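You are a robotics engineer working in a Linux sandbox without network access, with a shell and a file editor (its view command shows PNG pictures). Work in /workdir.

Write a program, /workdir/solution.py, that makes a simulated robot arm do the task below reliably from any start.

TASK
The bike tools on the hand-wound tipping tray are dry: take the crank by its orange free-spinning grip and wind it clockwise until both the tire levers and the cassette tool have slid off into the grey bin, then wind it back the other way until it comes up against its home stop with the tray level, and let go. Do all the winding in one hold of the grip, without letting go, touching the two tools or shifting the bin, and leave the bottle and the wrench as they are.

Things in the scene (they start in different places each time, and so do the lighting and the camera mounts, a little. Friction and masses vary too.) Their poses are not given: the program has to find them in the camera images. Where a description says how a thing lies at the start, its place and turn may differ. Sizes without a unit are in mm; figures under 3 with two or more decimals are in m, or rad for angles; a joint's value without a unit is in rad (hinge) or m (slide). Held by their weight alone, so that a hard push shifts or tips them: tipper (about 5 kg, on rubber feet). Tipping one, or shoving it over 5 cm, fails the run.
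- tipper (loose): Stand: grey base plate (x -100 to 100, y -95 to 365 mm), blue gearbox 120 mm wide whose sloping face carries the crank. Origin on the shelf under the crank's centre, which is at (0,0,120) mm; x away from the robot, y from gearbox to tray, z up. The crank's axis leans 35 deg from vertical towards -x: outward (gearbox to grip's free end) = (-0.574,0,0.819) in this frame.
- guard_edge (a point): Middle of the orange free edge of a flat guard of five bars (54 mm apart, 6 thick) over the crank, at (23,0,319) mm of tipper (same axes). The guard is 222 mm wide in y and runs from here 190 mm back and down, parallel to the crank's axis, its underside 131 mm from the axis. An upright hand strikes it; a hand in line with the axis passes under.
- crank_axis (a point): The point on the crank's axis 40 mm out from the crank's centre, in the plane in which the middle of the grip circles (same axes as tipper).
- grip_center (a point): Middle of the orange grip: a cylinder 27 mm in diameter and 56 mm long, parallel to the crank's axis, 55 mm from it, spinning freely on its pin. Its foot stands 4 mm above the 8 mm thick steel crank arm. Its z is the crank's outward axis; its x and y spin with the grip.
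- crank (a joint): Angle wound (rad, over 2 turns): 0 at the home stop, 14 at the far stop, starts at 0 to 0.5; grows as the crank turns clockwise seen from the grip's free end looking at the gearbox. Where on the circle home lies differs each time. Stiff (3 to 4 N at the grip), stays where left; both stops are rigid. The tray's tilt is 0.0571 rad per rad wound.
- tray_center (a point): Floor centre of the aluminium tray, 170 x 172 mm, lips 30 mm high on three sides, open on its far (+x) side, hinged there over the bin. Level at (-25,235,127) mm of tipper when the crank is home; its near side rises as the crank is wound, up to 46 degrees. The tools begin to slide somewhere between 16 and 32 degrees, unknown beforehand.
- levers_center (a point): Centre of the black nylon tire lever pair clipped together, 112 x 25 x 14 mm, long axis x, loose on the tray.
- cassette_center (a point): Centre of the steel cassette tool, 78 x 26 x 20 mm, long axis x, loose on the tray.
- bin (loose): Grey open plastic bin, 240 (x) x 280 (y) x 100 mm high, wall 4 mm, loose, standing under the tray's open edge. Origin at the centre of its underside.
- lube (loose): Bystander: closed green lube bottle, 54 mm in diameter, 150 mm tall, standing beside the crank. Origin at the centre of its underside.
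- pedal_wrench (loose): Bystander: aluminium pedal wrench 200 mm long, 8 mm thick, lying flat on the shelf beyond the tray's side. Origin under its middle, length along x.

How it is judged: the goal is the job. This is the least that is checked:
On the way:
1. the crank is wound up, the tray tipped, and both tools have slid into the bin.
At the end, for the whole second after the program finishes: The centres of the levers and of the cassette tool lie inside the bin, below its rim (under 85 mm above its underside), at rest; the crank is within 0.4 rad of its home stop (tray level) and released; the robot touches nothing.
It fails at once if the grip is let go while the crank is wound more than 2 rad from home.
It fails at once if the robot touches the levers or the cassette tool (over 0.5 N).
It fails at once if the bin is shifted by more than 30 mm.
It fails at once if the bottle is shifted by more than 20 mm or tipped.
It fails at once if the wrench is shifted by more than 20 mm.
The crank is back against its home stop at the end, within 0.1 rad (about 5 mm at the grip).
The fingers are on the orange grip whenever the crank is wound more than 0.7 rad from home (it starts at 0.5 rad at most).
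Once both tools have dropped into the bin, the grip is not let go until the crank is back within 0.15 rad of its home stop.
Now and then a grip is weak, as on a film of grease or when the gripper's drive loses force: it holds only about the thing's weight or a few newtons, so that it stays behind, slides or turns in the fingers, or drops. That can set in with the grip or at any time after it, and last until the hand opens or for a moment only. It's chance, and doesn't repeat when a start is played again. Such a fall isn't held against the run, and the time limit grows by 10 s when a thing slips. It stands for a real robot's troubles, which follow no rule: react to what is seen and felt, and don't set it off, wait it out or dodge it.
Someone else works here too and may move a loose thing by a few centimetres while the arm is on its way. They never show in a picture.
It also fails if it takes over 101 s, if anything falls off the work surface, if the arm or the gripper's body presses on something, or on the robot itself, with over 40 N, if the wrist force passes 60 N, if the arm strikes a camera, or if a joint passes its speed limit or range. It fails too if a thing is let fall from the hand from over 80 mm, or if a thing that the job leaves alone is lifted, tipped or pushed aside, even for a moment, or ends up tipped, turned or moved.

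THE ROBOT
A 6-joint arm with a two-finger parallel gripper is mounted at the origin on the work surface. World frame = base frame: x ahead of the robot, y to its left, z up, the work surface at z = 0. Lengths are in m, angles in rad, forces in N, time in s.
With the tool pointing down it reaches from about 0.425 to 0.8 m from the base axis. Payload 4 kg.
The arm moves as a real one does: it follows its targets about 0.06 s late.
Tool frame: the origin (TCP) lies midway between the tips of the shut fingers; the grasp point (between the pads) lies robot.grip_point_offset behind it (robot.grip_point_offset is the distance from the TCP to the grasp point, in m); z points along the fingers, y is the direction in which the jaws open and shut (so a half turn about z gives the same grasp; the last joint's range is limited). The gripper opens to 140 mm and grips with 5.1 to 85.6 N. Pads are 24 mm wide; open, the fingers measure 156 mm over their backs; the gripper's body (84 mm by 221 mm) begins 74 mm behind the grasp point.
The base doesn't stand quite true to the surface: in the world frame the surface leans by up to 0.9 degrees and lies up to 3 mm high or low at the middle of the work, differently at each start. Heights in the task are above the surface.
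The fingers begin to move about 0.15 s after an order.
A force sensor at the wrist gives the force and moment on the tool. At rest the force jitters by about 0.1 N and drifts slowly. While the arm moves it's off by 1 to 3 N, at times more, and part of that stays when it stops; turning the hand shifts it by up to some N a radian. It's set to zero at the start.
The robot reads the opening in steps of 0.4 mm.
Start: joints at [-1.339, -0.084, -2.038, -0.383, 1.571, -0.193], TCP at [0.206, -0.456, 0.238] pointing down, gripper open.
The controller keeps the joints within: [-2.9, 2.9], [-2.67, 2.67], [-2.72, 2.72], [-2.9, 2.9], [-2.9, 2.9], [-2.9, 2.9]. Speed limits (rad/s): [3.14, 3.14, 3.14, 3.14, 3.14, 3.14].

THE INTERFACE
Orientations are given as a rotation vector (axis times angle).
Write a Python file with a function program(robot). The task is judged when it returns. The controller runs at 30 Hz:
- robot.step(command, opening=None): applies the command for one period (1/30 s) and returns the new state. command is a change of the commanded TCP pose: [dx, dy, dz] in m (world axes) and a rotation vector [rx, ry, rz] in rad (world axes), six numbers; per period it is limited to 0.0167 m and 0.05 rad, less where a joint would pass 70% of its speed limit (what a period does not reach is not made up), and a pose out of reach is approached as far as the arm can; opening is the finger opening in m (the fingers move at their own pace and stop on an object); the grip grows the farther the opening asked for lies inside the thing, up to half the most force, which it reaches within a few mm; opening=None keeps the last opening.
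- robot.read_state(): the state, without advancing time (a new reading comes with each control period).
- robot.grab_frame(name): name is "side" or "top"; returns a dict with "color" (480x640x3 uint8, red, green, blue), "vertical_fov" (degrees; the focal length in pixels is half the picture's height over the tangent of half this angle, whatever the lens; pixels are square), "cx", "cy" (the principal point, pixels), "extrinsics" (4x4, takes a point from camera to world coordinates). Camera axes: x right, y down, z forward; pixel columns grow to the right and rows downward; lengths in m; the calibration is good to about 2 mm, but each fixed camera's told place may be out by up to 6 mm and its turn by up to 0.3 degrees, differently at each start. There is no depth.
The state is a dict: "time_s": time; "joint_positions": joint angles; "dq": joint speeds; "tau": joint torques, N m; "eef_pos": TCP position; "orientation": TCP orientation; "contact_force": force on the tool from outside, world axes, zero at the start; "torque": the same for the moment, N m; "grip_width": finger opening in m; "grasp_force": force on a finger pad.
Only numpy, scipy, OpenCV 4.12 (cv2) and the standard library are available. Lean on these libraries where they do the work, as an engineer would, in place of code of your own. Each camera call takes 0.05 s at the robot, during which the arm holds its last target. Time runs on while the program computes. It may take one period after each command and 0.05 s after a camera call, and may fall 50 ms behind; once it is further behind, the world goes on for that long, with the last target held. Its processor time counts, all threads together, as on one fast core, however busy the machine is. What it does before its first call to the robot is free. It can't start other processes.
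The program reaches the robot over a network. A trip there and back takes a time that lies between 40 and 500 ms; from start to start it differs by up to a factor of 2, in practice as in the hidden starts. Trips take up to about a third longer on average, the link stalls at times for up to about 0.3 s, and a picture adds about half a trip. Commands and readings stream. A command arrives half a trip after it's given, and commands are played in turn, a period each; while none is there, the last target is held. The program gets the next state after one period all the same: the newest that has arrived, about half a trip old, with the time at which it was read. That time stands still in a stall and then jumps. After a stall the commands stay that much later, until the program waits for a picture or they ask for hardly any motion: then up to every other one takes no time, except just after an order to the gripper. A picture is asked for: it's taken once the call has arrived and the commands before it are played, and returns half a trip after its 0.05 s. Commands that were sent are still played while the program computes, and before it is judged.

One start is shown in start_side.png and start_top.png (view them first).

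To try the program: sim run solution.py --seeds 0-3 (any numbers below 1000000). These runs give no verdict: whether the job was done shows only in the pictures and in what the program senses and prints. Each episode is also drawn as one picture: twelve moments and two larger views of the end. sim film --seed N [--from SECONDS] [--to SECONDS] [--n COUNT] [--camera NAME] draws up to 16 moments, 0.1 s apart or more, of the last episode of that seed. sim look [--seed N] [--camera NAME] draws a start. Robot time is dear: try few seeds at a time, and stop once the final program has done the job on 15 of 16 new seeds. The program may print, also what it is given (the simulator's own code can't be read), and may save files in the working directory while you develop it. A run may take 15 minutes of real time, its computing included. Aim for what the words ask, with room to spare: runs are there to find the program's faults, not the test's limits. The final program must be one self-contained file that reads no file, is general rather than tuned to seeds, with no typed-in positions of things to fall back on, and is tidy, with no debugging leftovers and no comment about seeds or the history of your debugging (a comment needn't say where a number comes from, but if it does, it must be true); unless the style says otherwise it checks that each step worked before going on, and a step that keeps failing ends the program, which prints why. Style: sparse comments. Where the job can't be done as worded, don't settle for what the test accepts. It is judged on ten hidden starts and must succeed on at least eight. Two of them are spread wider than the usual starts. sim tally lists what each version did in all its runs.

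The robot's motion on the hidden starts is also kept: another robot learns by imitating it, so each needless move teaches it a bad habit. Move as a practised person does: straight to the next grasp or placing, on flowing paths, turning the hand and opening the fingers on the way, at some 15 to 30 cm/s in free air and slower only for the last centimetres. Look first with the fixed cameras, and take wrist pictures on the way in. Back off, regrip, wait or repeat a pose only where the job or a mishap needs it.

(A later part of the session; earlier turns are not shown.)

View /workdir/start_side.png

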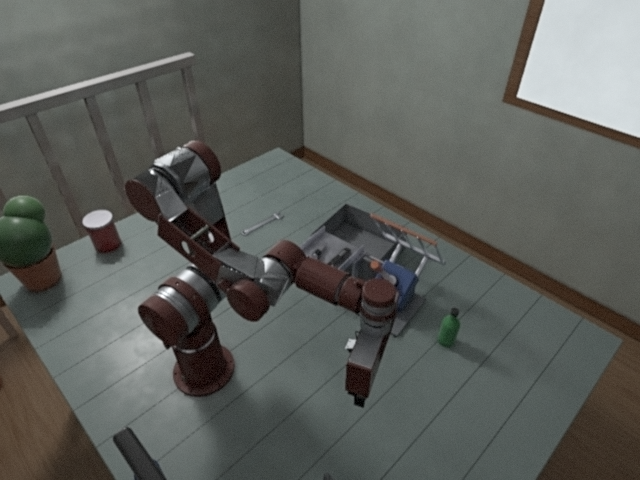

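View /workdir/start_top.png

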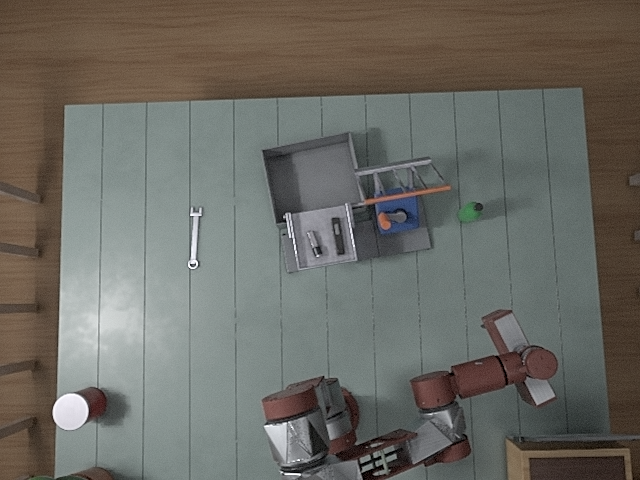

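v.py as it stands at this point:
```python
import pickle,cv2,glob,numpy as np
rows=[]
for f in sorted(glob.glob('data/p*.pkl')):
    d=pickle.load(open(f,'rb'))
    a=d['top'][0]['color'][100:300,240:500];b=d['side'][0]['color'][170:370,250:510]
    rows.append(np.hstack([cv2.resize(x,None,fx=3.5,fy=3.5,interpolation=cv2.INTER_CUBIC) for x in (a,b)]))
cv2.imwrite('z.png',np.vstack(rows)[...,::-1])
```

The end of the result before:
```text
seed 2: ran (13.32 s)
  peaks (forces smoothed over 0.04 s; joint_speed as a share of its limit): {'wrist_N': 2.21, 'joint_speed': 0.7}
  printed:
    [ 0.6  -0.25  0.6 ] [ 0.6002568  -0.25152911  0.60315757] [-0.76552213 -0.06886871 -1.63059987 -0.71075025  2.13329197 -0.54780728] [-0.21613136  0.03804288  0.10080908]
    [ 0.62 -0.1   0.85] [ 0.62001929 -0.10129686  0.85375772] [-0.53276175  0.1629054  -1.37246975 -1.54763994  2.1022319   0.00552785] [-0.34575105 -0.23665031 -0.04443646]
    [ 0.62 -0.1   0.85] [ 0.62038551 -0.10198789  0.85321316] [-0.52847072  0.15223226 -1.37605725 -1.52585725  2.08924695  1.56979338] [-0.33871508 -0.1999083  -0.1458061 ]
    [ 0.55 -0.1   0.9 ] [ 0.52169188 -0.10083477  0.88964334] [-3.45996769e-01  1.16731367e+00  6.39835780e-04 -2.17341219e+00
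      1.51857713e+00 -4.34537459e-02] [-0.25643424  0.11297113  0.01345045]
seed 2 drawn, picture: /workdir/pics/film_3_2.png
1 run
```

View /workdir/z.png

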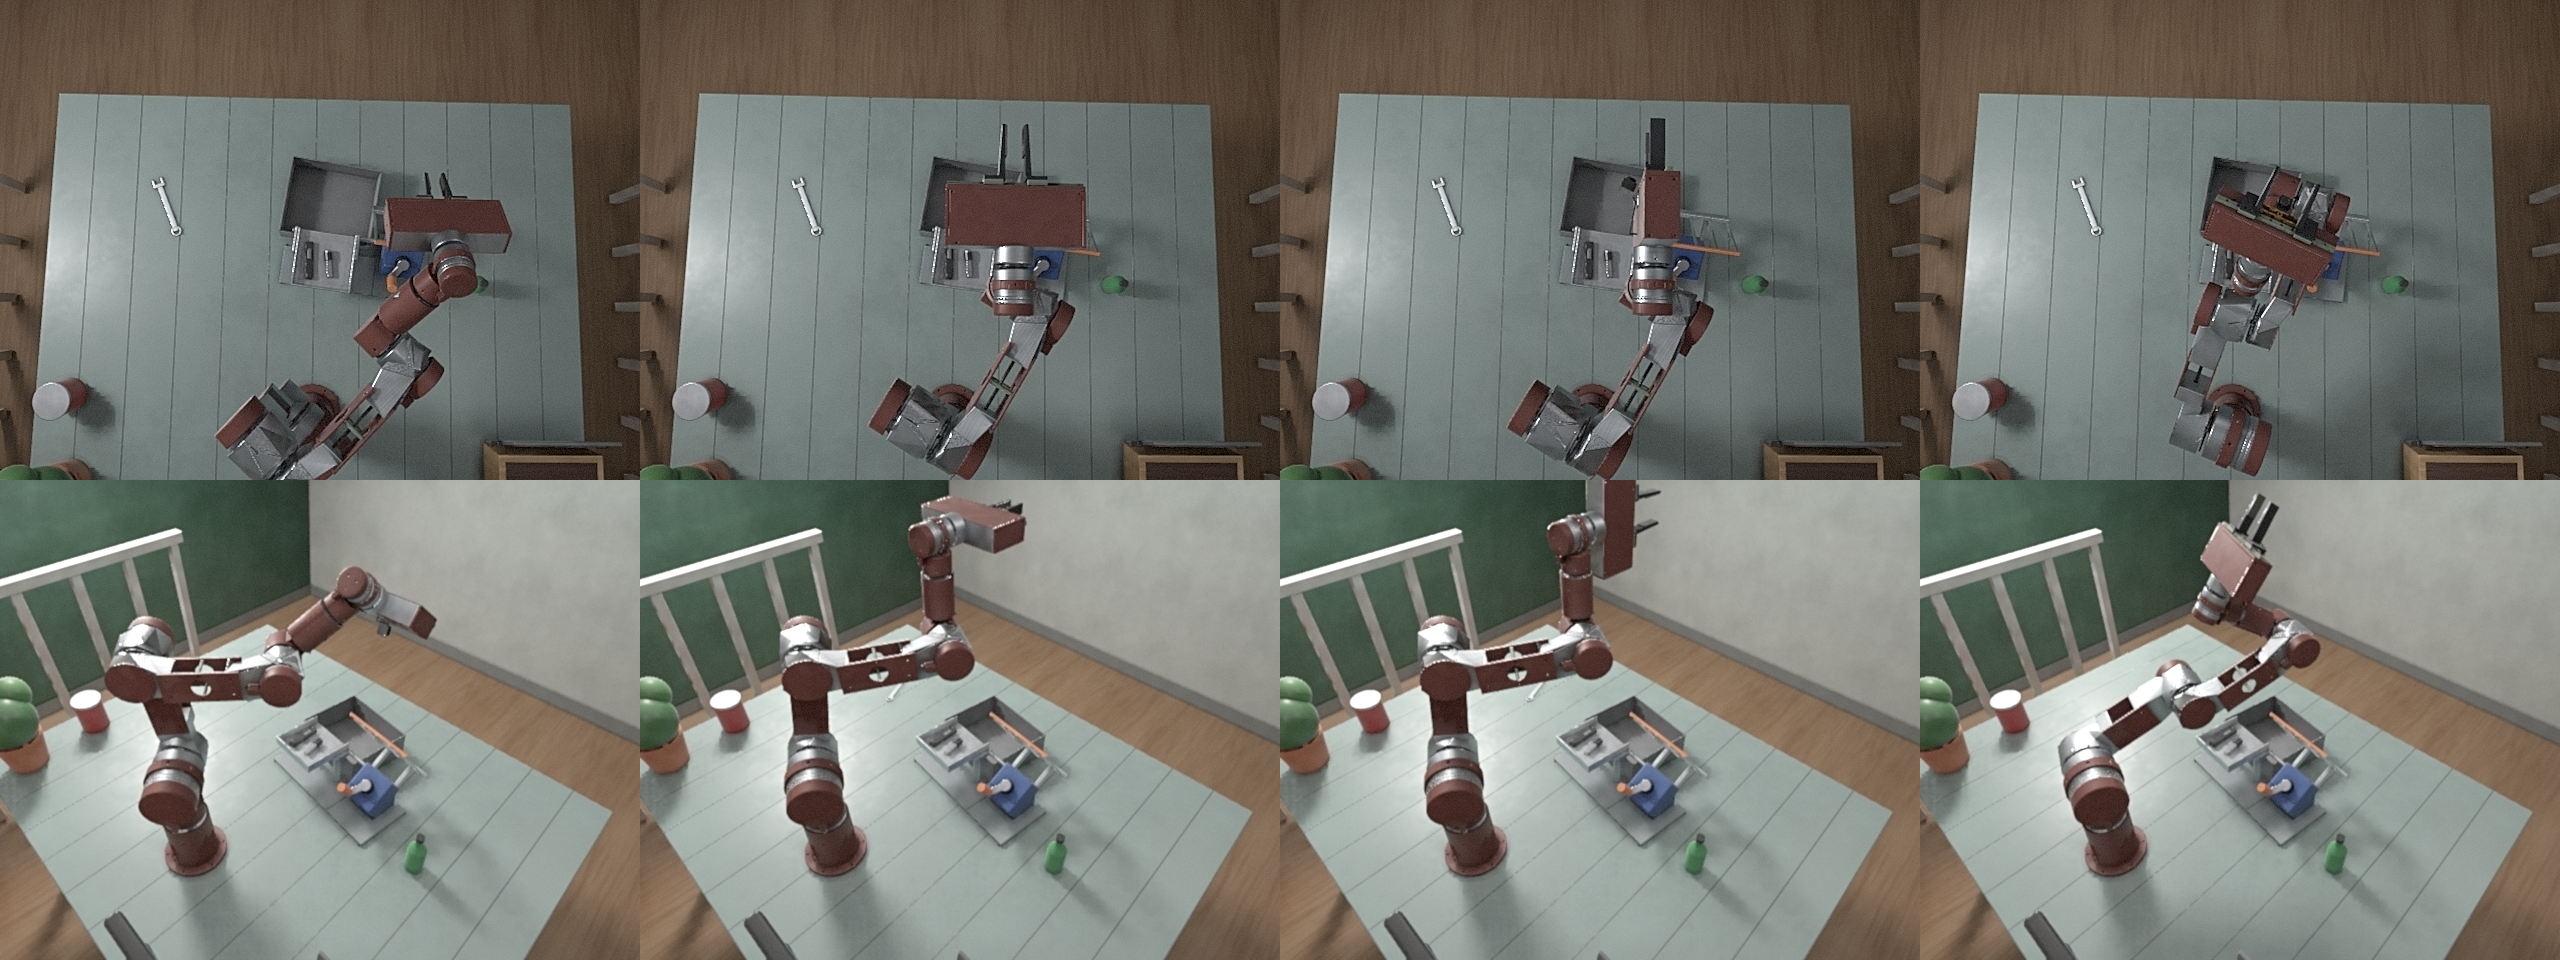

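```bash
cd /workdir; cat > v3.py <<'E'
import pickle,cv2,numpy as np
from scipy.spatial.transform import Rotation as Ro
from scipy.optimize import least_squares
log,p=pickle.load(open('data/hand.pkl','rb'))
def proj(f,X):
    E=f['extrinsics'];c=(X-E[:3,3])@E[:3,:3];F=240/np.tan(np.radians(f['vertical_fov'])/2)
    return c[...,:2]/c[...,2:]*F+[f['cx'],f['cy']]
out=[]
for k,(ax,off) in ((1,(1,[.027,0,0])),(2,(0,[0,.107,0])),(2,(0,[0,0,0]))):
    f,_,s=p[k];R=Ro.from_rotvec(s['orientation']).as_matrix()
    a,z=np.meshgrid(np.arange(-130,130,.4)/1e3,np.arange(20,-330,-.4)/1e3)
    L=np.zeros(a.shape+(3,));L[...,ax]=a;L[...,2]=z;L+=off
    uv=proj(f,L@R.T+s['eef_pos']).astype('f4')
    im=cv2.remap(f['color'],uv[...,0],uv[...,1],cv2.INTER_CUBIC)
    for v in range(-120,121,20): cv2.line(im,(int((v+130)/.4),0),(int((v+130)/.4),875),(255,255,0) if v==0 else (0,160,160),1)
    for v in range(0,-330,-20): cv2.line(im,(0,int((20-v)/.4)),(650,int((20-v)/.4)),(0,160,160),1)
    out.append(im)
cv2.imwrite('z.png',np.hstack(out)[...,::-1])
Q=np.array([l[2]['joint_positions'] for l in log]);X=np.array([l[2]['eef_pos'] for l in log]);O=Ro.from_rotvec([l[2]['orientation'] for l in log])
import itertools
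def fk(q,g,sg):
    R=Ro.from_rotvec(np.outer(q[:,0],[0,0,1]));P=R.apply([0,g[3],g[0]])
    a=sg[0]*q[:,1];P=P+R.apply(np.c_[np.sin(a),0*a,np.cos(a)]*g[1])
    a=a-sg[0]*q[:,2];P=P+R.apply(np.c_[np.sin(a),0*a,np.cos(a)]*g[2])
    a=a+sg[0]*q[:,3];P=P+R.apply(np.c_[np.sin(a),0*a,np.cos(a)]*g[4])
    return P+O.apply([0,0,g[5]])
for sg in ([1],[-1]):
    r=least_squares(lambda g:(fk(Q,g,sg)-X).ravel(),np.ones(6)*.2);print(sg,r.x,np.abs(r.fun).max())
C=np.array([l[0] for l in log]);t=[l[2]['time_s'] for l in log]
for i in range(0,100,4):print(i,round(t[i],3),(C[i]*1e3).round(1),(X[i]*1e3).round(1),log[i][2]['contact_force'].round(2),log[i][2]['grip_width'])
E
python v3.py
```

View /workdir/z.png

```text
[1] [0.30155 0.31551 0.31282 0.09566 0.22706 0.26047] 1.4205492337993064e-10
[-1] [ 0.60238109  0.14751002 -0.35369482  0.06377324  0.05674897  0.36448125] 0.28314313872839697
0 0.0 [ 206.  -453.9  235.3] [ 205.8 -454.   235.1] [0. 0. 0.] 0.140624
4 0.108 [ 210.8 -451.4  239.8] [ 205.8 -454.   235.1] [-0.12 -0.2  -0.02] 0.140624
8 0.242 [ 221.5 -445.9  249.6] [ 207.9 -453.3  237.9] [-0.29 -0.73 -0.53] 0.138006
12 0.375 [ 237.2 -437.7  264.2] [ 217.2 -449.8  248.3] [-0.85 -0.5  -1.31] 0.112574
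16 0.508 [ 257.4 -427.3  282.8] [ 231.6 -442.3  262.1] [-0.15 -1.04 -0.62] 0.08340199999999999
20 0.642 [ 281.2 -415.   304.9] [ 250.5 -432.5  279.9] [-0.97  0.45 -0.15] 0.053481999999999995
24 0.775 [ 308.  -401.1  329.7] [ 273.1 -420.5  300.7] [-0.39 -0.91  0.53] 0.02992
28 0.908 [ 337.  -386.1  356.6] [ 298.8 -406.8  324.2] [ 0.89 -1.05  0.05] 0.027302
32 1.042 [ 367.6 -370.3  384.9] [ 326.9 -391.8  350.3] [-0.67 -0.23  0.52] 0.026928
36 1.175 [ 399.  -354.   413.9] [ 357.  -376.2  378.4] [-1.08 -0.6  -0.18] 0.026928
40 1.308 [ 430.4 -337.8  443. ] [ 388.1 -360.1  407.4] [-0.1  -1.17 -0.54] 0.026928
44 1.442 [ 461.2 -321.8  471.6] [ 419.5 -343.6  437.3] [-0.15  0.49 -0.76] 0.026928
48 1.575 [ 490.7 -306.6  498.8] [ 450.4 -327.4  466.3] [-0.49  0.91  0.34] 0.026928
52 1.7 [ 518.1 -292.4  524.2] [ 478.6 -312.8  492.3] [ 0.23 -0.42 -0.52] 0.026928
56 1.842 [ 542.8 -279.6  547. ] [ 508.6 -297.3  520. ] [ 1.05  0.17 -0.16] 0.026928
60 1.975 [ 563.9 -268.7  566.6] [ 534.3 -284.   543.6] [-0.85  0.82 -0.7 ] 0.026928
64 2.108 [ 580.8 -259.9  582.3] [ 556.8 -272.5  564.2] [ 0.49 -0.35 -0.68] 0.026928
68 2.242 [ 592.8 -253.7  593.4] [ 575.4 -263.   581.1] [-0.42  0.42  0.46] 0.026928
72 2.375 [ 599.2 -250.4  599.2] [ 589.3 -256.1  593.8] [-0.36  0.29  0.39] 0.026928
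76 2.508 [ 600. -250.  600.] [ 597.9 -252.4  601.1] [0.38 0.13 0.47] 0.026928
80 2.642 [ 600. -250.  600.] [ 600.3 -251.5  603.1] [-0.05 -0.08  0.15] 0.026928
84 3.242 [ 600.1 -249.4  601. ] [ 600.3 -251.4  603.3] [-0.13 -0.18  0.11] 0.026928
88 3.375 [ 600.7 -244.9  608.6] [ 600.3 -251.4  603.5] [-0.08 -0.23  0.1 ] 0.026928
92 3.508 [ 601.8 -236.5  622.5] [ 600.8 -249.4  608.3] [ 0.32 -0.47 -0.02] 0.026928
96 3.642 [ 603.3 -225.   641.7] [ 601.6 -241.8  620.9] [-0.33 -1.03  0.33] 0.026928
```

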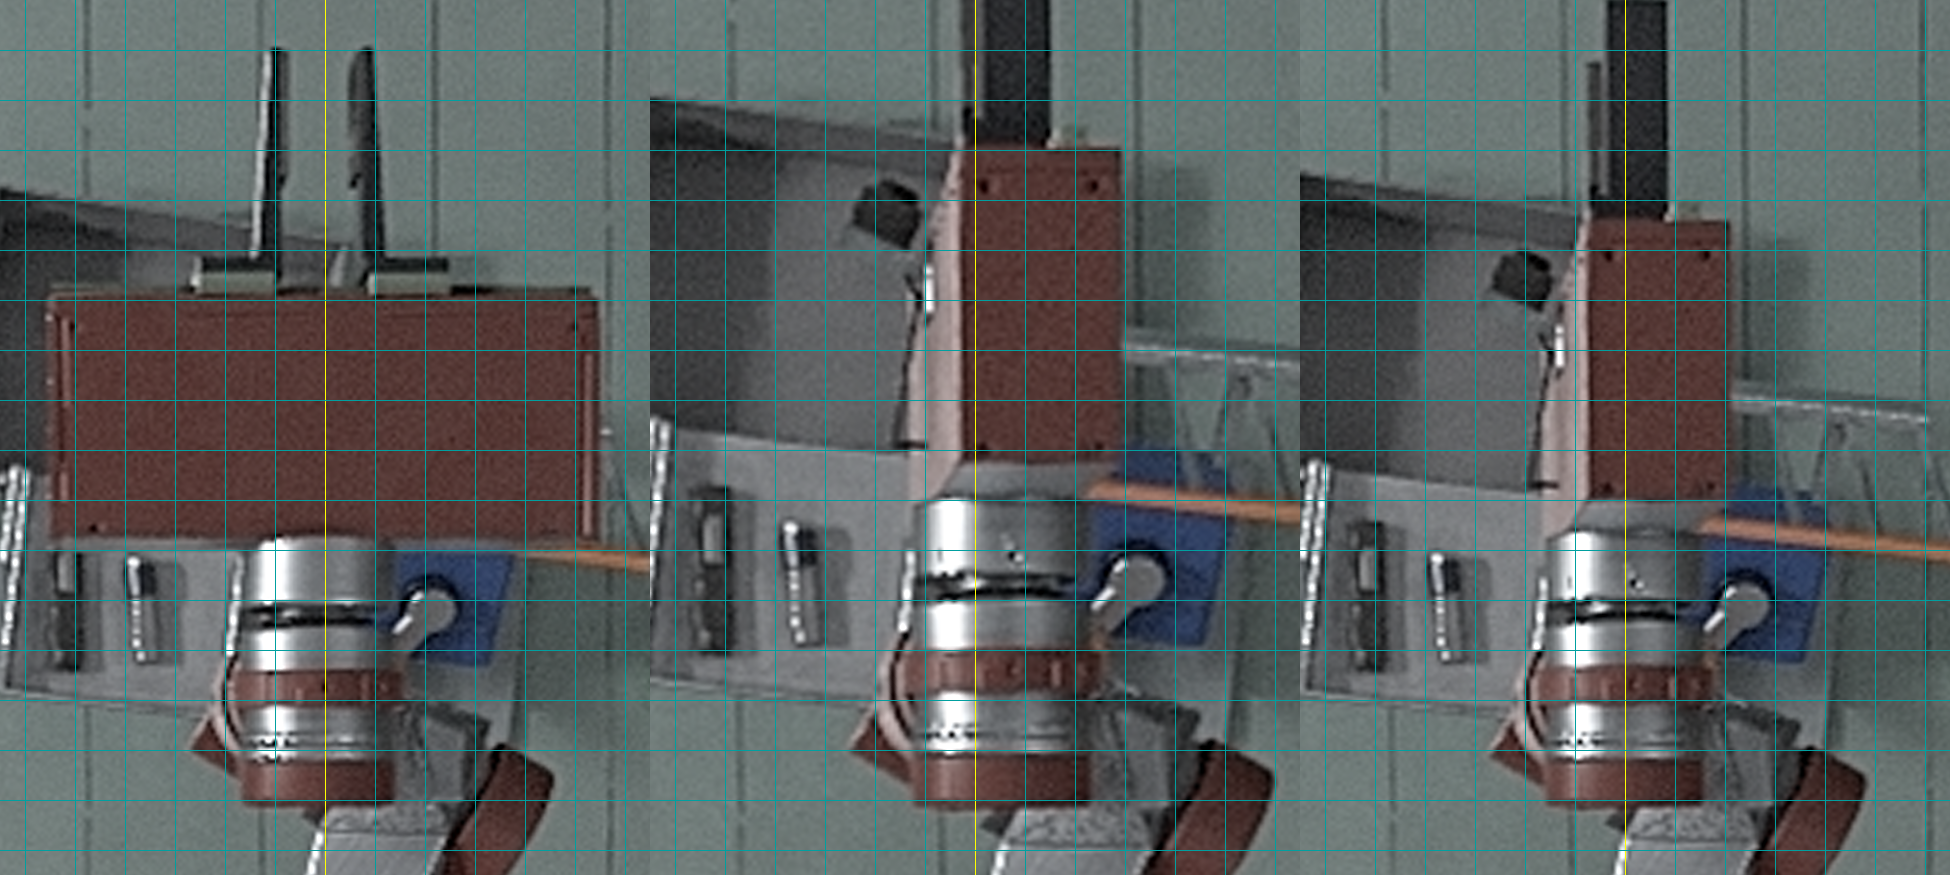

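```bash
cd /workdir; cat > vis.py <<'E'
import cv2
import numpy as np
from scipy.optimize import least_squares
from scipy.spatial.transform import Rotation as Rot

LEAN = np.radians(35)
OUT = np.array([-np.sin(LEAN), 0, np.cos(LEAN)])
UP = np.array([np.cos(LEAN), 0, np.sin(LEAN)])
SIDE = np.array([0., 1, 0])
HUB = np.array([0, 0, 0.120])
RADIUS = 0.055
GUARD = np.array([0.023, 0, 0.319])

class Camera:
    def __init__(self, frame):
        self.rgb = frame["color"].astype(np.float32)
        self.rot, self.pos = frame["extrinsics"][:3, :3], frame["extrinsics"][:3, 3]
        self.f = 240 / np.tan(np.radians(frame["vertical_fov"]) / 2)
        self.c = np.array([frame["cx"], frame["cy"]])

    def project(self, pts):
        p = (pts - self.pos) @ self.rot
        return p[..., :2] / p[..., 2:] * self.f + self.c

    def on_plane(self, uv, z):
        uv = (np.asarray(uv, float) - self.c) / self.f
        ray = np.concatenate([uv, np.ones_like(uv[..., :1])], -1) @ self.rot.T
        return self.pos + ray * (z - self.pos[2]) / ray[..., 2:]

    def sample(self, image, pts):
        uv = self.project(pts).astype(np.float32)
        return cv2.remap(image, uv[..., 0], uv[..., 1], cv2.INTER_LINEAR)

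def to_world(pose, pts):
    c, s = np.cos(pose[2]), np.sin(pose[2])
    return pts @ np.array([[c, s, 0], [-s, c, 0], [0, 0, 1]]) + [pose[0], pose[1], 0]

def spoke(angle):
    """Clockwise from the top of the circle, seen from the grip's free end."""
    angle = np.asarray(angle)[..., None]
    return np.cos(angle) * UP - np.sin(angle) * SIDE

def orange_cover(cam, pose, px):
    bar = cam.project(to_world(pose, GUARD + np.outer([-0.111, 0.111], SIDE)))
    length = np.linalg.norm(bar[1] - bar[0])
    along = (bar[1] - bar[0]) / length
    d = px - bar.mean(0)
    half = 0.005 * length / 0.222
    d_bar = np.maximum(np.abs(d @ along) - length / 2, np.abs(d @ [-along[1], along[0]]) - half)
    ends = to_world(pose, HUB + RADIUS * spoke(pose[3]) + np.outer([0.012, 0.068], OUT))
    a, b = cam.project(ends)
    t = np.clip((px - a) @ (b - a) / ((b - a) @ (b - a)), 0, 1)
    d_grip = np.linalg.norm(px - a - t[:, None] * (b - a), axis=1) - 0.013 * cam.f / np.linalg.norm(ends[1] - cam.pos)
    return 0.5 - 0.5 * np.tanh(d_bar / 1.1), 0.5 - 0.5 * np.tanh(d_grip / 1.1)

def orange_map(cam):
    r, g, b = cv2.split(cam.rgb)
    return np.maximum(r - g, 0)

def guess_tipper(cam):
    r, g, b = cv2.split(cv2.GaussianBlur(cam.rgb, (0, 0), 1.0))
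    blue = cv2.blur(np.clip(b - np.maximum(r, g), 0, 25), (31, 31))
    _, _, _, peak = cv2.minMaxLoc(blue)
    near = cv2.circle(np.zeros(r.shape, np.uint8), peak, 75, 1, -1) > 0
    v, u = np.nonzero(near & (r - g > 22) & (g - b > 0.25 * (r - g)))
    pts = cam.on_plane(np.c_[u, v], GUARD[2])[:, :2].astype(np.float32)
    votes, rho, yaw = cv2.HoughLinesPointSet(pts[:, None] * 1000, 1, 20, -1500, 1500, 8, -1.3, 1.3, 0.02)[0, 0]
    normal, along = np.array([np.cos(yaw), np.sin(yaw)]), np.array([-np.sin(yaw), np.cos(yaw)])
    off = pts @ normal - rho / 1000
    mid = np.median(pts[np.abs(off) < 0.009] @ along)
    xy = (rho / 1000 - GUARD[0]) * normal + mid * along
    orange = cv2.GaussianBlur(orange_map(cam), (0, 0), 2.0)
    angles = np.linspace(-np.pi, np.pi, 72, endpoint=False)
    tips = to_world([*xy, yaw], HUB + RADIUS * spoke(angles) + 0.055 * OUT)
    return np.array([*xy, yaw, angles[cam.sample(orange, tips[None]).argmax()]])

def fit_tipper(cam, pose):
    v, u = np.mgrid[:480, :640]
    mask = np.zeros((480, 640), np.uint8)
    bar = cam.project(to_world(pose, GUARD + np.outer([-0.111, 0.111], SIDE))).astype(int)
    cv2.line(mask, bar[0], bar[1], 1, 13)
    grip = cam.project(to_world(pose, HUB + RADIUS * spoke(pose[3]) + 0.04 * OUT)).astype(int)
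    cv2.circle(mask, grip, 15, 1, -1)
    v, u = np.nonzero(mask)
    px, seen = np.c_[u, v].astype(float), orange_map(cam)[v, u]
    level = np.percentile(seen, 90)
    seen = np.minimum(seen / level, 1)
    def residual(p):
        bar, grip = orange_cover(cam, p, px)
        return np.maximum(bar * p[4], grip*p[5]) - seen
    fit = least_squares(residual, np.r_[pose, 1, 1], x_scale=[0.003, 0.003, 0.03, 0.06, 0.2, 0.2], max_nfev=15, xtol=1e-4, ftol=1e-4)
    return fit.x[:4], np.sum(fit.fun ** 2) / np.sum(seen ** 2)
E
cat > tv.py <<'E'
from vis import *
import pickle,glob,time
f0=pickle.load(open('data/p337683.pkl','rb'))['top'][0]
T=[]
for f in sorted(glob.glob('looks/*.png')):
    im=cv2.imread(f);cam=Camera(dict(f0,color=im[...,::-1]))
    t=time.process_time();g=guess_tipper(cam);p,e=fit_tipper(cam,g);t=time.process_time()-t
    print(f,p.round(3),(p-g).round(3),round(e,3),round(t,3),'r',np.hypot(*p[:2]).round(3),'rel yaw',np.degrees(p[2]-np.arctan2(p[1],p[0])).round())
    x,y=cam.project(to_world(p,HUB+.06*OUT)).astype(int);K=3
    z=cv2.resize(im[y-40:y+30,x-40:x+45],None,fx=K,fy=K,interpolation=cv2.INTER_CUBIC)
    def pl(P,c):
        uv=(cam.project(to_world(p,P))-[x-40,y-40]+.5)*K-.5;cv2.polylines(z,[(uv*16).astype('i4')],False,c,1,cv2.LINE_AA,4)
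    a=np.linspace(0,6.3,30)
    pl(HUB+.008*OUT+.018*spoke(a),(0,255,255));pl(HUB+.068*OUT+.055*spoke(p[3])+.0135*spoke(a),(0,255,0));pl(GUARD+np.outer([-.111,.111],SIDE),(0,255,0))
    T.append(z)
cv2.imwrite('z.png',np.vstack([np.hstack(T[k:k+8]) for k in range(0,48,8)]))
E
OMP_NUM_THREADS=1 python tv.py
```

View /workdir/z.png

```text
looks/100.png [ 0.488 -0.031 -0.612 -0.308] [-0.007 -0.01  -0.012 -0.221] 0.038 0.072 r 0.489 rel yaw -31.0
looks/101.png [ 0.639 -0.193  0.358  1.343] [-0.018  0.039 -0.002  1.256] 0.076 0.131 r 0.667 rel yaw 37.0
looks/102.png [ 0.571 -0.131  0.255  1.043] [-0.013  0.046  0.015  0.955] 0.074 0.085 r 0.586 rel yaw 28.0
looks/103.png [ 0.442 -0.204 -0.174 -0.138] [ 0.001  0.006 -0.014  0.124] 0.035 0.064 r 0.487 rel yaw 15.0
looks/104.png [ 0.571 -0.156 -0.204 -0.31 ] [ 0.001  0.003 -0.024  0.039] 0.046 0.046 r 0.592 rel yaw 4.0
looks/105.png [ 0.511 -0.123 -0.081  0.222] [ 0.003  0.042 -0.021  1.444] 0.285 0.073 r 0.525 rel yaw 9.0
looks/106.png [ 0.541 -0.262  0.296 -2.723] [-0.01   0.041 -0.004 -0.891] 0.035 0.064 r 0.602 rel yaw 43.0
looks/107.png [ 0.482 -0.205 -0.186 -3.199] [ 0.001  0.011 -0.026 -0.231] 0.045 0.051 r 0.524 rel yaw 12.0
looks/108.png [ 0.53  -0.044 -0.162 -1.788] [-0.002  0.005 -0.002 -0.043] 0.041 0.051 r 0.532 rel yaw -5.0
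looks/109.png [ 0.59  -0.197  0.062 -0.909] [-0.001  0.03   0.022  0.313] 0.03 0.056 r 0.621 rel yaw 22.0
looks/110.png [ 0.484 -0.07  -0.031  2.528] [ 0.     0.002 -0.011 -0.09 ] 0.046 0.038 r 0.489 rel yaw 6.0
looks/111.png [ 5.100e-01 -8.000e-02 -1.000e-03 -2.984e+00] [ 0.001  0.047 -0.001 -0.976] 0.04 0.07 r 0.517 rel yaw 9.0
looks/112.png [ 0.52  -0.191 -0.376 -2.428] [ 0.01   0.036  0.004 -0.683] 0.049 0.07 r 0.554 rel yaw -1.0
looks/113.png [ 0.46  -0.277 -0.181 -3.962] [ 0.01   0.046 -0.001 -0.908] 0.03 0.075 r 0.538 rel yaw 21.0
looks/114.png [ 0.588 -0.321  0.159  0.935] [-0.009  0.038  0.019  1.023] 0.031 0.065 r 0.67 rel yaw 38.0
looks/115.png [ 0.52  -0.07   0.176 -3.066] [-0.007  0.025 -0.004 -0.536] 0.052 0.056 r 0.524 rel yaw 18.0
looks/116.png [ 0.655 -0.067  0.661 -2.467] [-0.024  0.031  0.001 -0.896] 0.038 0.063 r 0.659 rel yaw 44.0
looks/117.png [ 0.517 -0.111 -0.383  3.048] [-0.003 -0.001 -0.023 -0.006] 0.063 0.041 r 0.529 rel yaw -10.0
looks/118.png [ 0.634 -0.036  0.212 -1.601] [-0.002 -0.001 -0.008 -0.031] 0.041 0.037 r 0.635 rel yaw 15.0
looks/119.png [ 0.611 -0.216 -0.162 -0.753] [-0.003 -0.005 -0.022 -0.055] 0.051 0.039 r 0.648 rel yaw 10.0
looks/120.png [ 0.573 -0.298  0.287  1.769] [-0.009  0.03   0.007 -0.5  ] 0.027 0.059 r 0.646 rel yaw 44.0
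looks/121.png [ 0.505 -0.12  -0.048 -3.262] [-0.     0.046 -0.028 -0.993] 0.048 0.066 r 0.519 rel yaw 11.0
looks/122.png [ 0.565 -0.205 -0.347  1.445] [ 0.019  0.046 -0.027  1.533] 0.036 0.067 r 0.601 rel yaw 0.0
looks/123.png [ 0.644 -0.141  0.192  0.952] [-0.01   0.04  -0.008  1.039] 0.03 0.06 r 0.659 rel yaw 23.0
looks/124.png [ 0.622 -0.144  0.462 -0.39 ] [-0.014  0.029  0.002  0.657] 0.084 0.066 r 0.639 rel yaw 39.0
looks/125.png [ 0.66  -0.081  0.155 -2.664] [-0.004  0.004  0.015 -0.133] 0.051 0.042 r 0.665 rel yaw 16.0
looks/126.png [ 0.566 -0.091  0.359 -1.368] [-0.005  0.01  -0.021  0.115] 0.038 0.047 r 0.574 rel yaw 30.0
looks/127.png [ 0.497 -0.209 -0.123 -2.943] [ 0.002  0.009 -0.003 -0.238] 0.046 0.039 r 0.539 rel yaw 16.0
looks/128.png [ 0.6   -0.058  0.281 -1.294] [-0.007  0.021 -0.019  0.103] 0.033 0.053 r 0.603 rel yaw 22.0
looks/129.png [ 0.463 -0.294  0.041  1.211] [-4.000e-03  4.900e-02  1.000e-03  1.386e+00] 0.028 0.058 r 0.549 rel yaw 35.0
looks/130.png [ 0.514 -0.283  0.121 -0.31 ] [-0.003  0.02   0.001  0.301] 0.03 0.052 r 0.587 rel yaw 36.0
looks/131.png [ 0.568 -0.201 -0.188 -0.295] [-0.001 -0.001  0.012 -0.033] 0.047 0.046 r 0.602 rel yaw 9.0
looks/132.png [ 0.504 -0.115  0.207  1.071] [-0.01   0.049  0.027  1.071] 0.095 0.063 r 0.517 rel yaw 25.0
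looks/133.png [ 0.498 -0.1    0.27   0.505] [-0.016  0.047 -0.01   0.418] 0.078 0.051 r 0.508 rel yaw 27.0
looks/134.png [ 0.539 -0.133  0.283 -3.15 ] [-0.011  0.03  -0.017 -0.706] 0.044 0.061 r 0.555 rel yaw 30.0
looks/135.png [ 0.589 -0.282  0.266  0.206] [-0.008  0.034 -0.034  0.642] 0.32 0.069 r 0.653 rel yaw 41.0
looks/136.png [ 0.569 -0.176 -0.01  -3.112] [-0.     0.018  0.01  -0.319] 0.033 0.058 r 0.596 rel yaw 17.0
looks/137.png [ 0.496 -0.253 -0.095 -3.969] [ 0.006  0.047  0.005 -0.915] 0.023 0.071 r 0.556 rel yaw 22.0
looks/138.png [ 0.465 -0.11  -0.017 -3.758] [-0.001  0.047  0.003 -0.878] 0.033 0.072 r 0.478 rel yaw 12.0
looks/139.png [ 0.454 -0.061 -0.425  1.149] [0.001 0.004 0.015 0.015] 0.045 0.046 r 0.458 rel yaw -17.0
looks/140.png [ 0.552 -0.192  0.056 -2.99 ] [-0.004  0.05  -0.004 -0.983] 0.049 0.072 r 0.585 rel yaw 22.0
looks/141.png [ 0.49  -0.157 -0.287 -1.039] [-0.001  0.006  0.013  0.095] 0.047 0.048 r 0.515 rel yaw 1.0
looks/142.png [ 0.523 -0.134  0.099 -2.306] [-0.     0.017  0.019 -0.387] 0.04 0.054 r 0.539 rel yaw 20.0
looks/143.png [ 0.548 -0.113  0.326 -8.348] [-1.200e-02  3.400e-02  6.000e-03 -7.126e+00] 0.098 0.065 r 0.56 rel yaw 30.0
looks/144.png [ 0.524 -0.278 -0.143 -1.613] [ 0.004  0.024 -0.003  0.045] 0.027 0.049 r 0.593 rel yaw 20.0
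looks/145.png [ 0.591 -0.135  0.169 -2.635] [-0.007  0.027  0.009 -0.541] 0.062 0.063 r 0.606 rel yaw 23.0
looks/146.png [ 0.581 -0.075  0.348  2.31 ] [-0.006  0.018 -0.012 -0.308] 0.031 0.049 r 0.586 rel yaw 27.0
looks/147.png [ 0.462 -0.114 -0.341 -2.235] [-0.002  0.002 -0.021 -0.14 ] 0.04 0.048 r 0.476 rel yaw -6.0
```

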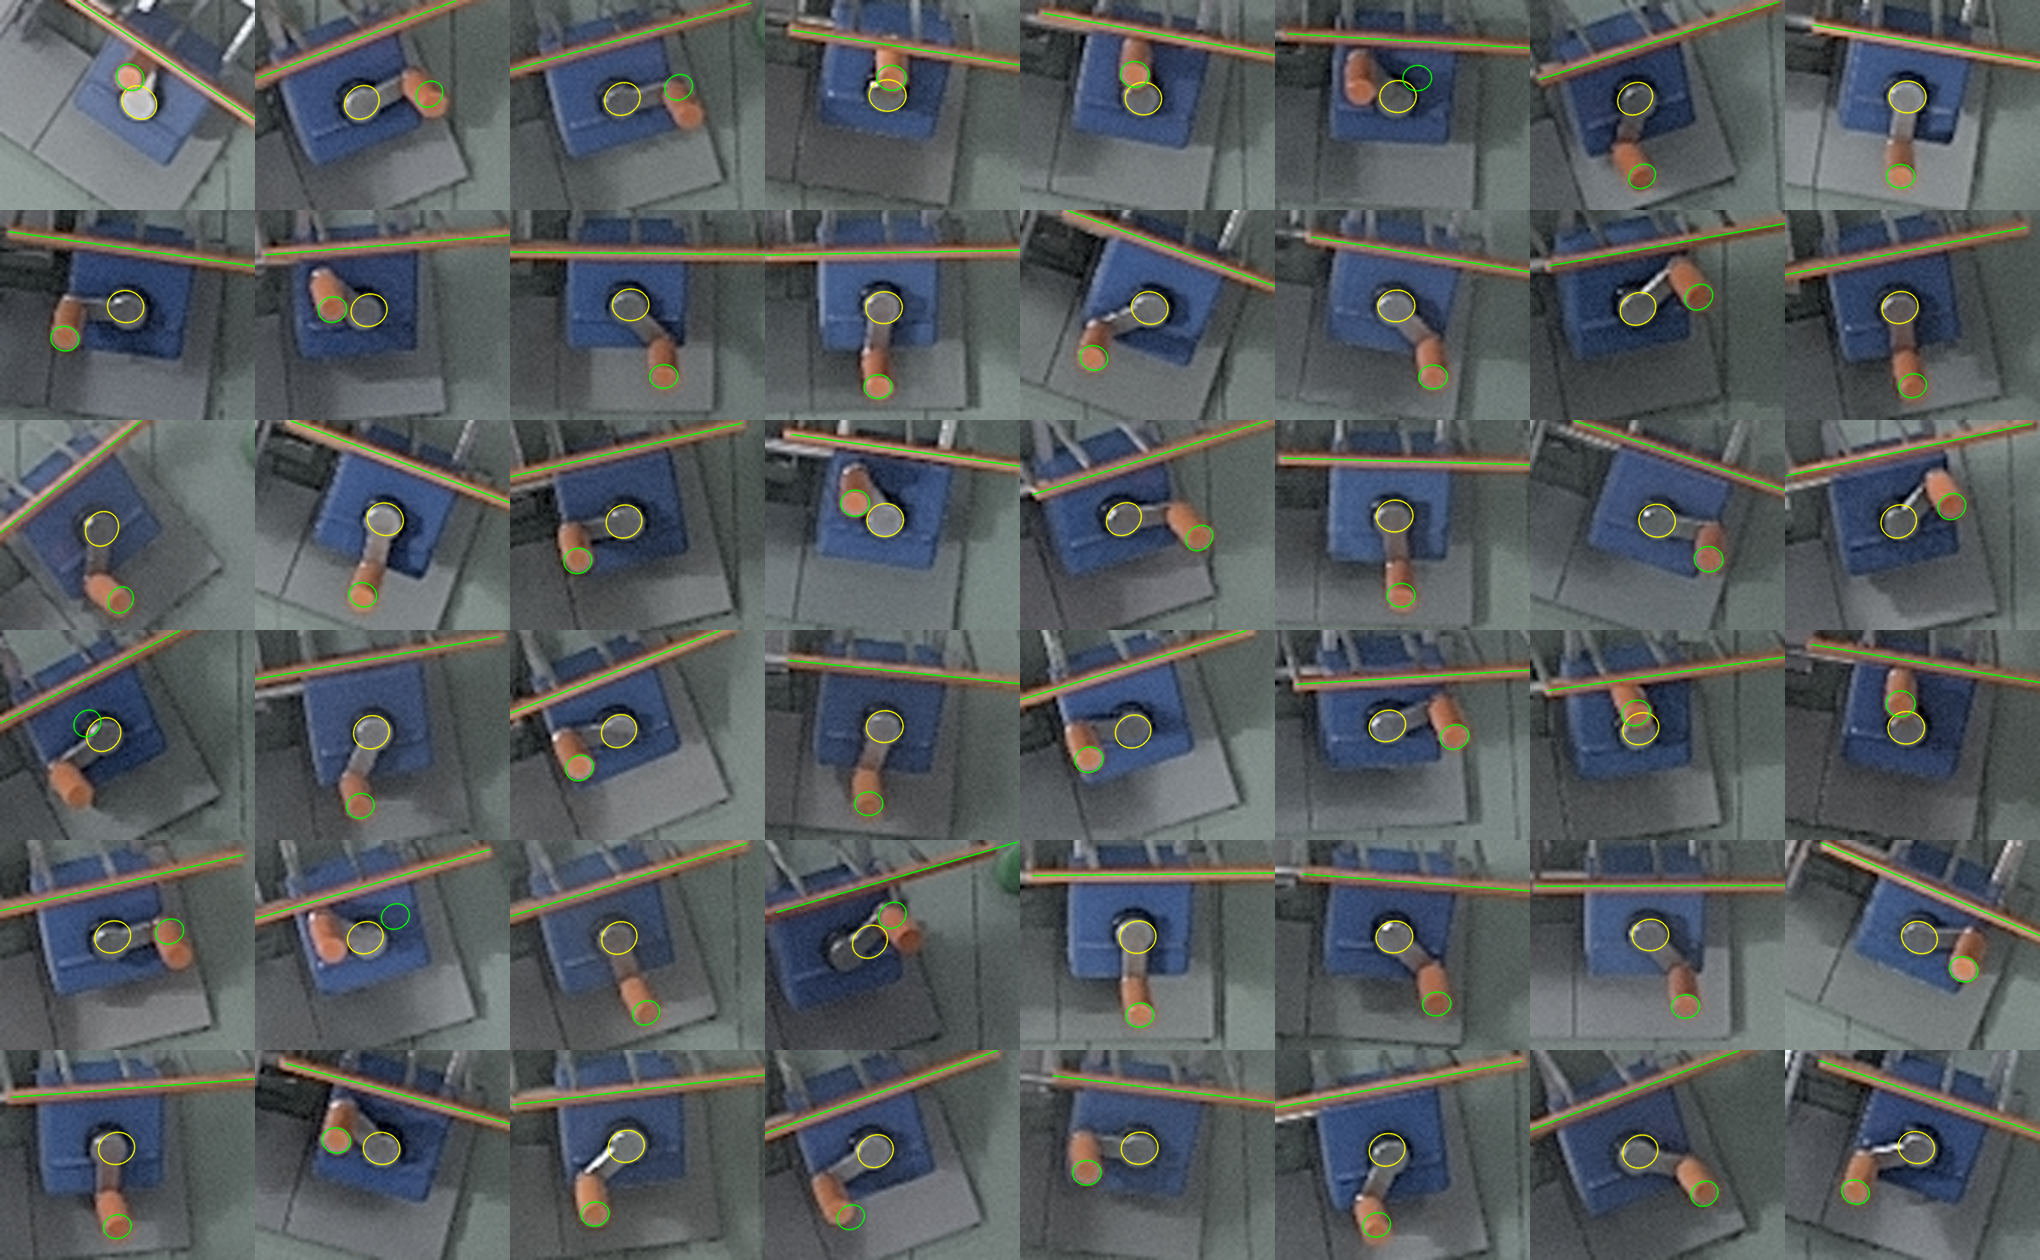

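```bash
cd /workdir; python - <<'E'
import re
s=open('vis.py').read()
s=s.replace("near & (r - g > 22) & (g - b > 0.25 * (r - g)))","near & (r - g > 18) & (r > 70))")
s=s.replace("""    off = pts @ normal - rho / 1000
    mid = np.median(pts[np.abs(off) < 0.009] @ along)
    xy = (rho / 1000 - GUARD[0]) * normal + mid * along
    orange = cv2.GaussianBlur(orange_map(cam), (0, 0), 2.0)
""","""    on_bar = pts[np.abs(pts @ normal - rho / 1000) < 0.012]
    run = np.sort(on_bar @ along)
    start = run[np.argmax(np.searchsorted(run, run + 0.222) - np.arange(len(run)))]
    on_bar = on_bar[np.abs(on_bar @ along - start - 0.111) <= 0.112]
    xy = (np.median(on_bar @ normal) - GUARD[0]) * normal + (start + (on_bar @ along).max()) / 2 * along
    orange = cv2.GaussianBlur(orange_map(cam), (0, 0), 2.0)
""")
open('vis.py','w').write(s)
E
cat > dist.py <<'E'
from vis import *
import pickle,glob
F=[pickle.load(open(f,'rb'))['top'][0] for f in sorted(glob.glob('data/p*.pkl'))]+[pickle.load(open('data/hand.pkl','rb'))[1][0][0]]
def corners(rgb):
    a=cv2.GaussianBlur(rgb.astype('f4'),(0,0),1.5);m=(a[...,1]>a[...,0]).astype('u1')
    m=cv2.morphologyEx(m,cv2.MORPH_OPEN,np.ones((5,5)))
    n,l,st,c=cv2.connectedComponentsWithStats(m);m=l==1+st[1:,4].argmax()
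    xs=np.arange(130,520);top=np.polyfit(xs,m[:,xs].argmax(0),1)
    ys=np.arange(150,330);L=np.polyfit(ys,m[ys].argmax(1),1);R=np.polyfit(ys,639-m[ys,::-1].argmax(1),1)
    out=[]
    for e in (L,R):
        y=(top[0]*e[1]+top[1])/(1-top[0]*e[0]);out.append([np.polyval(e,y),y])
    return np.array(out+[[np.polyval(L,330),330],[np.polyval(R,330),330]])
W=[]
for f in F:
    c=Camera(f);w=c.on_plane(corners(f['color']),0);W.append(w);print(w[:,:2].round(4).ravel(),fit_tipper(c,guess_tipper(c)))
W=np.mean(W,0);res=[]
for f in sorted(glob.glob('looks/*.png')):
    rgb=cv2.imread(f)[...,::-1];uv=corners(rgb);cam=Camera(dict(F[0],color=rgb));R0=cam.rot.copy();P0=cam.pos.copy()
    def r(x):
        cam.rot=Rot.from_rotvec(x[:3]).as_matrix()@R0;cam.pos=P0+x[3:];w=cam.on_plane(uv,0)-W
        return np.r_[w[:2,:2].ravel()/.003,w[2:,1]/.003,x/.03]
    o=least_squares(r,np.zeros(6));r(o.x);g=guess_tipper(cam);p,e=fit_tipper(cam,g)
    print(f,p.round(3),(p-g).round(3),round(e,3),'r',np.hypot(*p[:2]).round(3),'rel',np.degrees(p[2]-np.arctan2(p[1],p[0])).round(),round(o.cost,1))
    E=np.eye(4);E[:3,:3]=cam.rot;E[:3,3]=cam.pos
    res.append((f,p,E))
pickle.dump(res,open('data/dist.pkl','wb'))
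E
python dist.py
```

```text
[ 1.0226  0.8538  1.0102 -0.8426  0.2681  0.8536  0.2562 -0.8407] (array([ 0.49528158, -0.13724467, -0.26290013, -0.91347065]), np.float64(0.039785828881072856))
[ 1.0012  0.8527  0.9996 -0.8234  0.2724  0.8579  0.2387 -0.8327] (array([ 0.61333557,  0.01037789,  0.50797049, -1.35369196]), np.float64(0.02705704639525166))
[ 1.0245  0.8543  1.0155 -0.8425  0.25    0.8512  0.2738 -0.8406] (array([ 0.34298304, -0.2840394 ,  0.58362735, -0.05256079]), np.float64(0.5844479130514343))
looks/100.png [ 0.487 -0.055 -0.614 -0.335] [-0.    -0.     0.006  0.015] 0.041 r 0.49 rel -29.0 0.7
looks/101.png [ 0.622 -0.173  0.385  1.567] [-0.     0.     0.005 -0.003] 0.034 r 0.645 rel 38.0 0.6
looks/102.png [ 0.573 -0.15   0.251  1.696] [-0.     0.001 -0.009 -0.049] 0.031 r 0.592 rel 29.0 0.7
looks/103.png [ 0.422 -0.219 -0.168 -0.16 ] [-0.    -0.001 -0.008  0.015] 0.042 r 0.475 rel 18.0 0.4
looks/104.png [ 0.568 -0.169 -0.18  -0.31 ] [ 0.    -0.     0.     0.039] 0.045 r 0.593 rel 6.0 0.6
looks/105.png [ 0.51  -0.116 -0.046 -0.828] [-0.    -0.003  0.014 -0.042] 0.038 r 0.523 rel 10.0 0.4
looks/106.png [ 0.535 -0.263  0.284 -2.645] [-0.     0.001  0.004 -0.114] 0.03 r 0.596 rel 42.0 0.8
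looks/107.png [ 0.47  -0.228 -0.172 -3.18 ] [-0.     0.001 -0.012 -0.038] 0.051 r 0.523 rel 16.0 0.7
looks/108.png [ 0.546 -0.039 -0.117 -1.73 ] [0.    0.003 0.003 0.015] 0.036 r 0.547 rel -3.0 0.8
looks/109.png [ 0.587 -0.213  0.106 -0.889] [-0.     0.    -0.014 -0.017] 0.031 r 0.625 rel 26.0 0.7
looks/110.png [ 0.492 -0.059 -0.015  2.54 ] [ 0.    -0.002 -0.015  0.01 ] 0.036 r 0.495 rel 6.0 0.3
looks/111.png [ 5.190e-01 -9.300e-02  2.000e-03 -3.008e+00] [-0.     0.001 -0.018 -0.041] 0.052 r 0.527 rel 10.0 1.3
looks/112.png [ 0.511 -0.193 -0.348 -2.461] [ 0.001  0.002  0.012 -0.017] 0.058 r 0.546 rel 1.0 0.3
looks/113.png [ 0.469 -0.263 -0.164  2.328] [-0.    -0.001  0.016  0.059] 0.029 r 0.538 rel 20.0 0.5
looks/114.png [ 0.58  -0.312  0.194  0.952] [-0.001  0.003 -0.006  0.254] 0.029 r 0.659 rel 39.0 0.7
looks/115.png [ 0.499 -0.072  0.177 -3.068] [-0.     0.    -0.003 -0.014] 0.042 r 0.504 rel 18.0 0.2
looks/116.png [ 0.636 -0.076  0.65  -2.488] [-0.001  0.002 -0.03  -0.219] 0.033 r 0.641 rel 44.0 0.9
looks/117.png [ 0.533 -0.106 -0.369  3.055] [-0.001 -0.002  0.011  0.001] 0.056 r 0.543 rel -10.0 0.8
looks/118.png [ 0.617 -0.021  0.197 -1.615] [-0.001  0.002 -0.023 -0.044] 0.041 r 0.617 rel 13.0 0.9
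looks/119.png [ 0.604 -0.202 -0.15  -0.788] [-0.001 -0.002  0.01  -0.003] 0.043 r 0.637 rel 10.0 1.1
looks/120.png [ 0.577 -0.312  0.294  1.797] [-0.     0.     0.014  0.051] 0.029 r 0.656 rel 45.0 0.7
looks/121.png [ 0.521 -0.134 -0.045  3.025] [-0.    -0.002 -0.005  0.058] 0.043 r 0.538 rel 12.0 0.2
looks/122.png [ 0.55  -0.205 -0.352  1.515] [0.    0.    0.008 0.031] 0.03 r 0.587 rel 0.0 0.8
looks/123.png [ 0.644 -0.153  0.21   0.933] [-0.001  0.004 -0.01   0.235] 0.039 r 0.662 rel 25.0 0.6
looks/124.png [ 0.617 -0.128  0.472 -1.81 ] [-0.001  0.002 -0.008 -0.152] 0.03 r 0.631 rel 39.0 0.6
looks/125.png [ 0.641 -0.081  0.147 -2.633] [-0.001  0.003 -0.013 -0.102] 0.051 r 0.646 rel 16.0 0.4
looks/126.png [ 0.549 -0.099  0.365 -1.396] [-0.     0.001  0.005 -0.   ] 0.04 r 0.558 rel 31.0 0.7
looks/127.png [ 0.512 -0.225 -0.095 -2.937] [-0.    -0.     0.005 -0.057] 0.04 r 0.559 rel 18.0 0.3
looks/128.png [ 0.584 -0.072  0.296 -1.373] [-0.001  0.002  0.016  0.023] 0.037 r 0.588 rel 24.0 1.6
looks/129.png [ 0.473 -0.279  0.033  1.232] [-0.     0.002 -0.007  0.01 ] 0.032 r 0.549 rel 32.0 1.0
looks/130.png [ 0.537 -0.301  0.152 -0.3  ] [ 0.    -0.001 -0.008 -0.039] 0.028 r 0.616 rel 38.0 0.8
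looks/131.png [ 0.552 -0.194 -0.161 -0.348] [ 0.     0.    -0.021  0.001] 0.043 r 0.585 rel 10.0 1.2
looks/132.png [ 0.519 -0.111  0.203  1.577] [-0.001  0.003 -0.017  0.006] 0.036 r 0.531 rel 24.0 0.4
looks/133.png [ 0.514 -0.09   0.273 -0.86 ] [ 0.    -0.    -0.007  0.012] 0.035 r 0.522 rel 26.0 0.9
looks/134.png [ 0.536 -0.15   0.294 -3.163] [ 0.    -0.    -0.026 -0.021] 0.043 r 0.557 rel 32.0 0.1
looks/135.png [ 0.59  -0.268  0.273  1.078] [-0.001  0.003 -0.007  0.293] 0.036 r 0.648 rel 40.0 0.4
looks/136.png [ 5.510e-01 -1.840e-01  1.000e-03 -3.123e+00] [-0.    -0.001  0.001  0.018] 0.039 r 0.581 rel 19.0 1.0
looks/137.png [ 0.479 -0.25  -0.095  2.362] [-0.     0.     0.005  0.006] 0.029 r 0.54 rel 22.0 0.8
looks/138.png [ 0.461 -0.13  -0.015  2.529] [-0.     0.    -0.015 -0.001] 0.038 r 0.479 rel 15.0 0.5
looks/139.png [ 0.459 -0.069 -0.381  1.198] [ 0.001  0.002 -0.001 -0.024] 0.046 r 0.465 rel -13.0 1.9
looks/140.png [ 0.551 -0.209  0.076 -3.071] [-0.    -0.    -0.004 -0.017] 0.039 r 0.589 rel 25.0 0.5
looks/141.png [ 0.501 -0.138 -0.27  -1.064] [-0.001 -0.002  0.01  -0.017] 0.041 r 0.52 rel -0.0 0.6
looks/142.png [ 0.505 -0.142  0.112 -2.264] [-0.     0.002 -0.008 -0.17 ] 0.037 r 0.525 rel 22.0 0.6
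looks/143.png [ 0.538 -0.097  0.328 -1.886] [-0.001  0.003  0.028  0.034] 0.039 r 0.546 rel 29.0 0.8
looks/144.png [ 0.537 -0.297 -0.14  -1.599] [ 0.     0.001 -0.    -0.028] 0.027 r 0.613 rel 21.0 0.4
looks/145.png [ 0.604 -0.137  0.176 -2.615] [-0.001  0.003 -0.024 -0.171] 0.041 r 0.62 rel 23.0 0.3
looks/146.png [ 0.588 -0.094  0.37   2.246] [-0.     0.     0.01   0.065] 0.029 r 0.595 rel 30.0 0.4
looks/147.png [ 0.471 -0.112 -0.335 -2.21 ] [ 0.001  0.003 -0.015 -0.116] 0.049 r 0.484 rel -6.0 0.4
```

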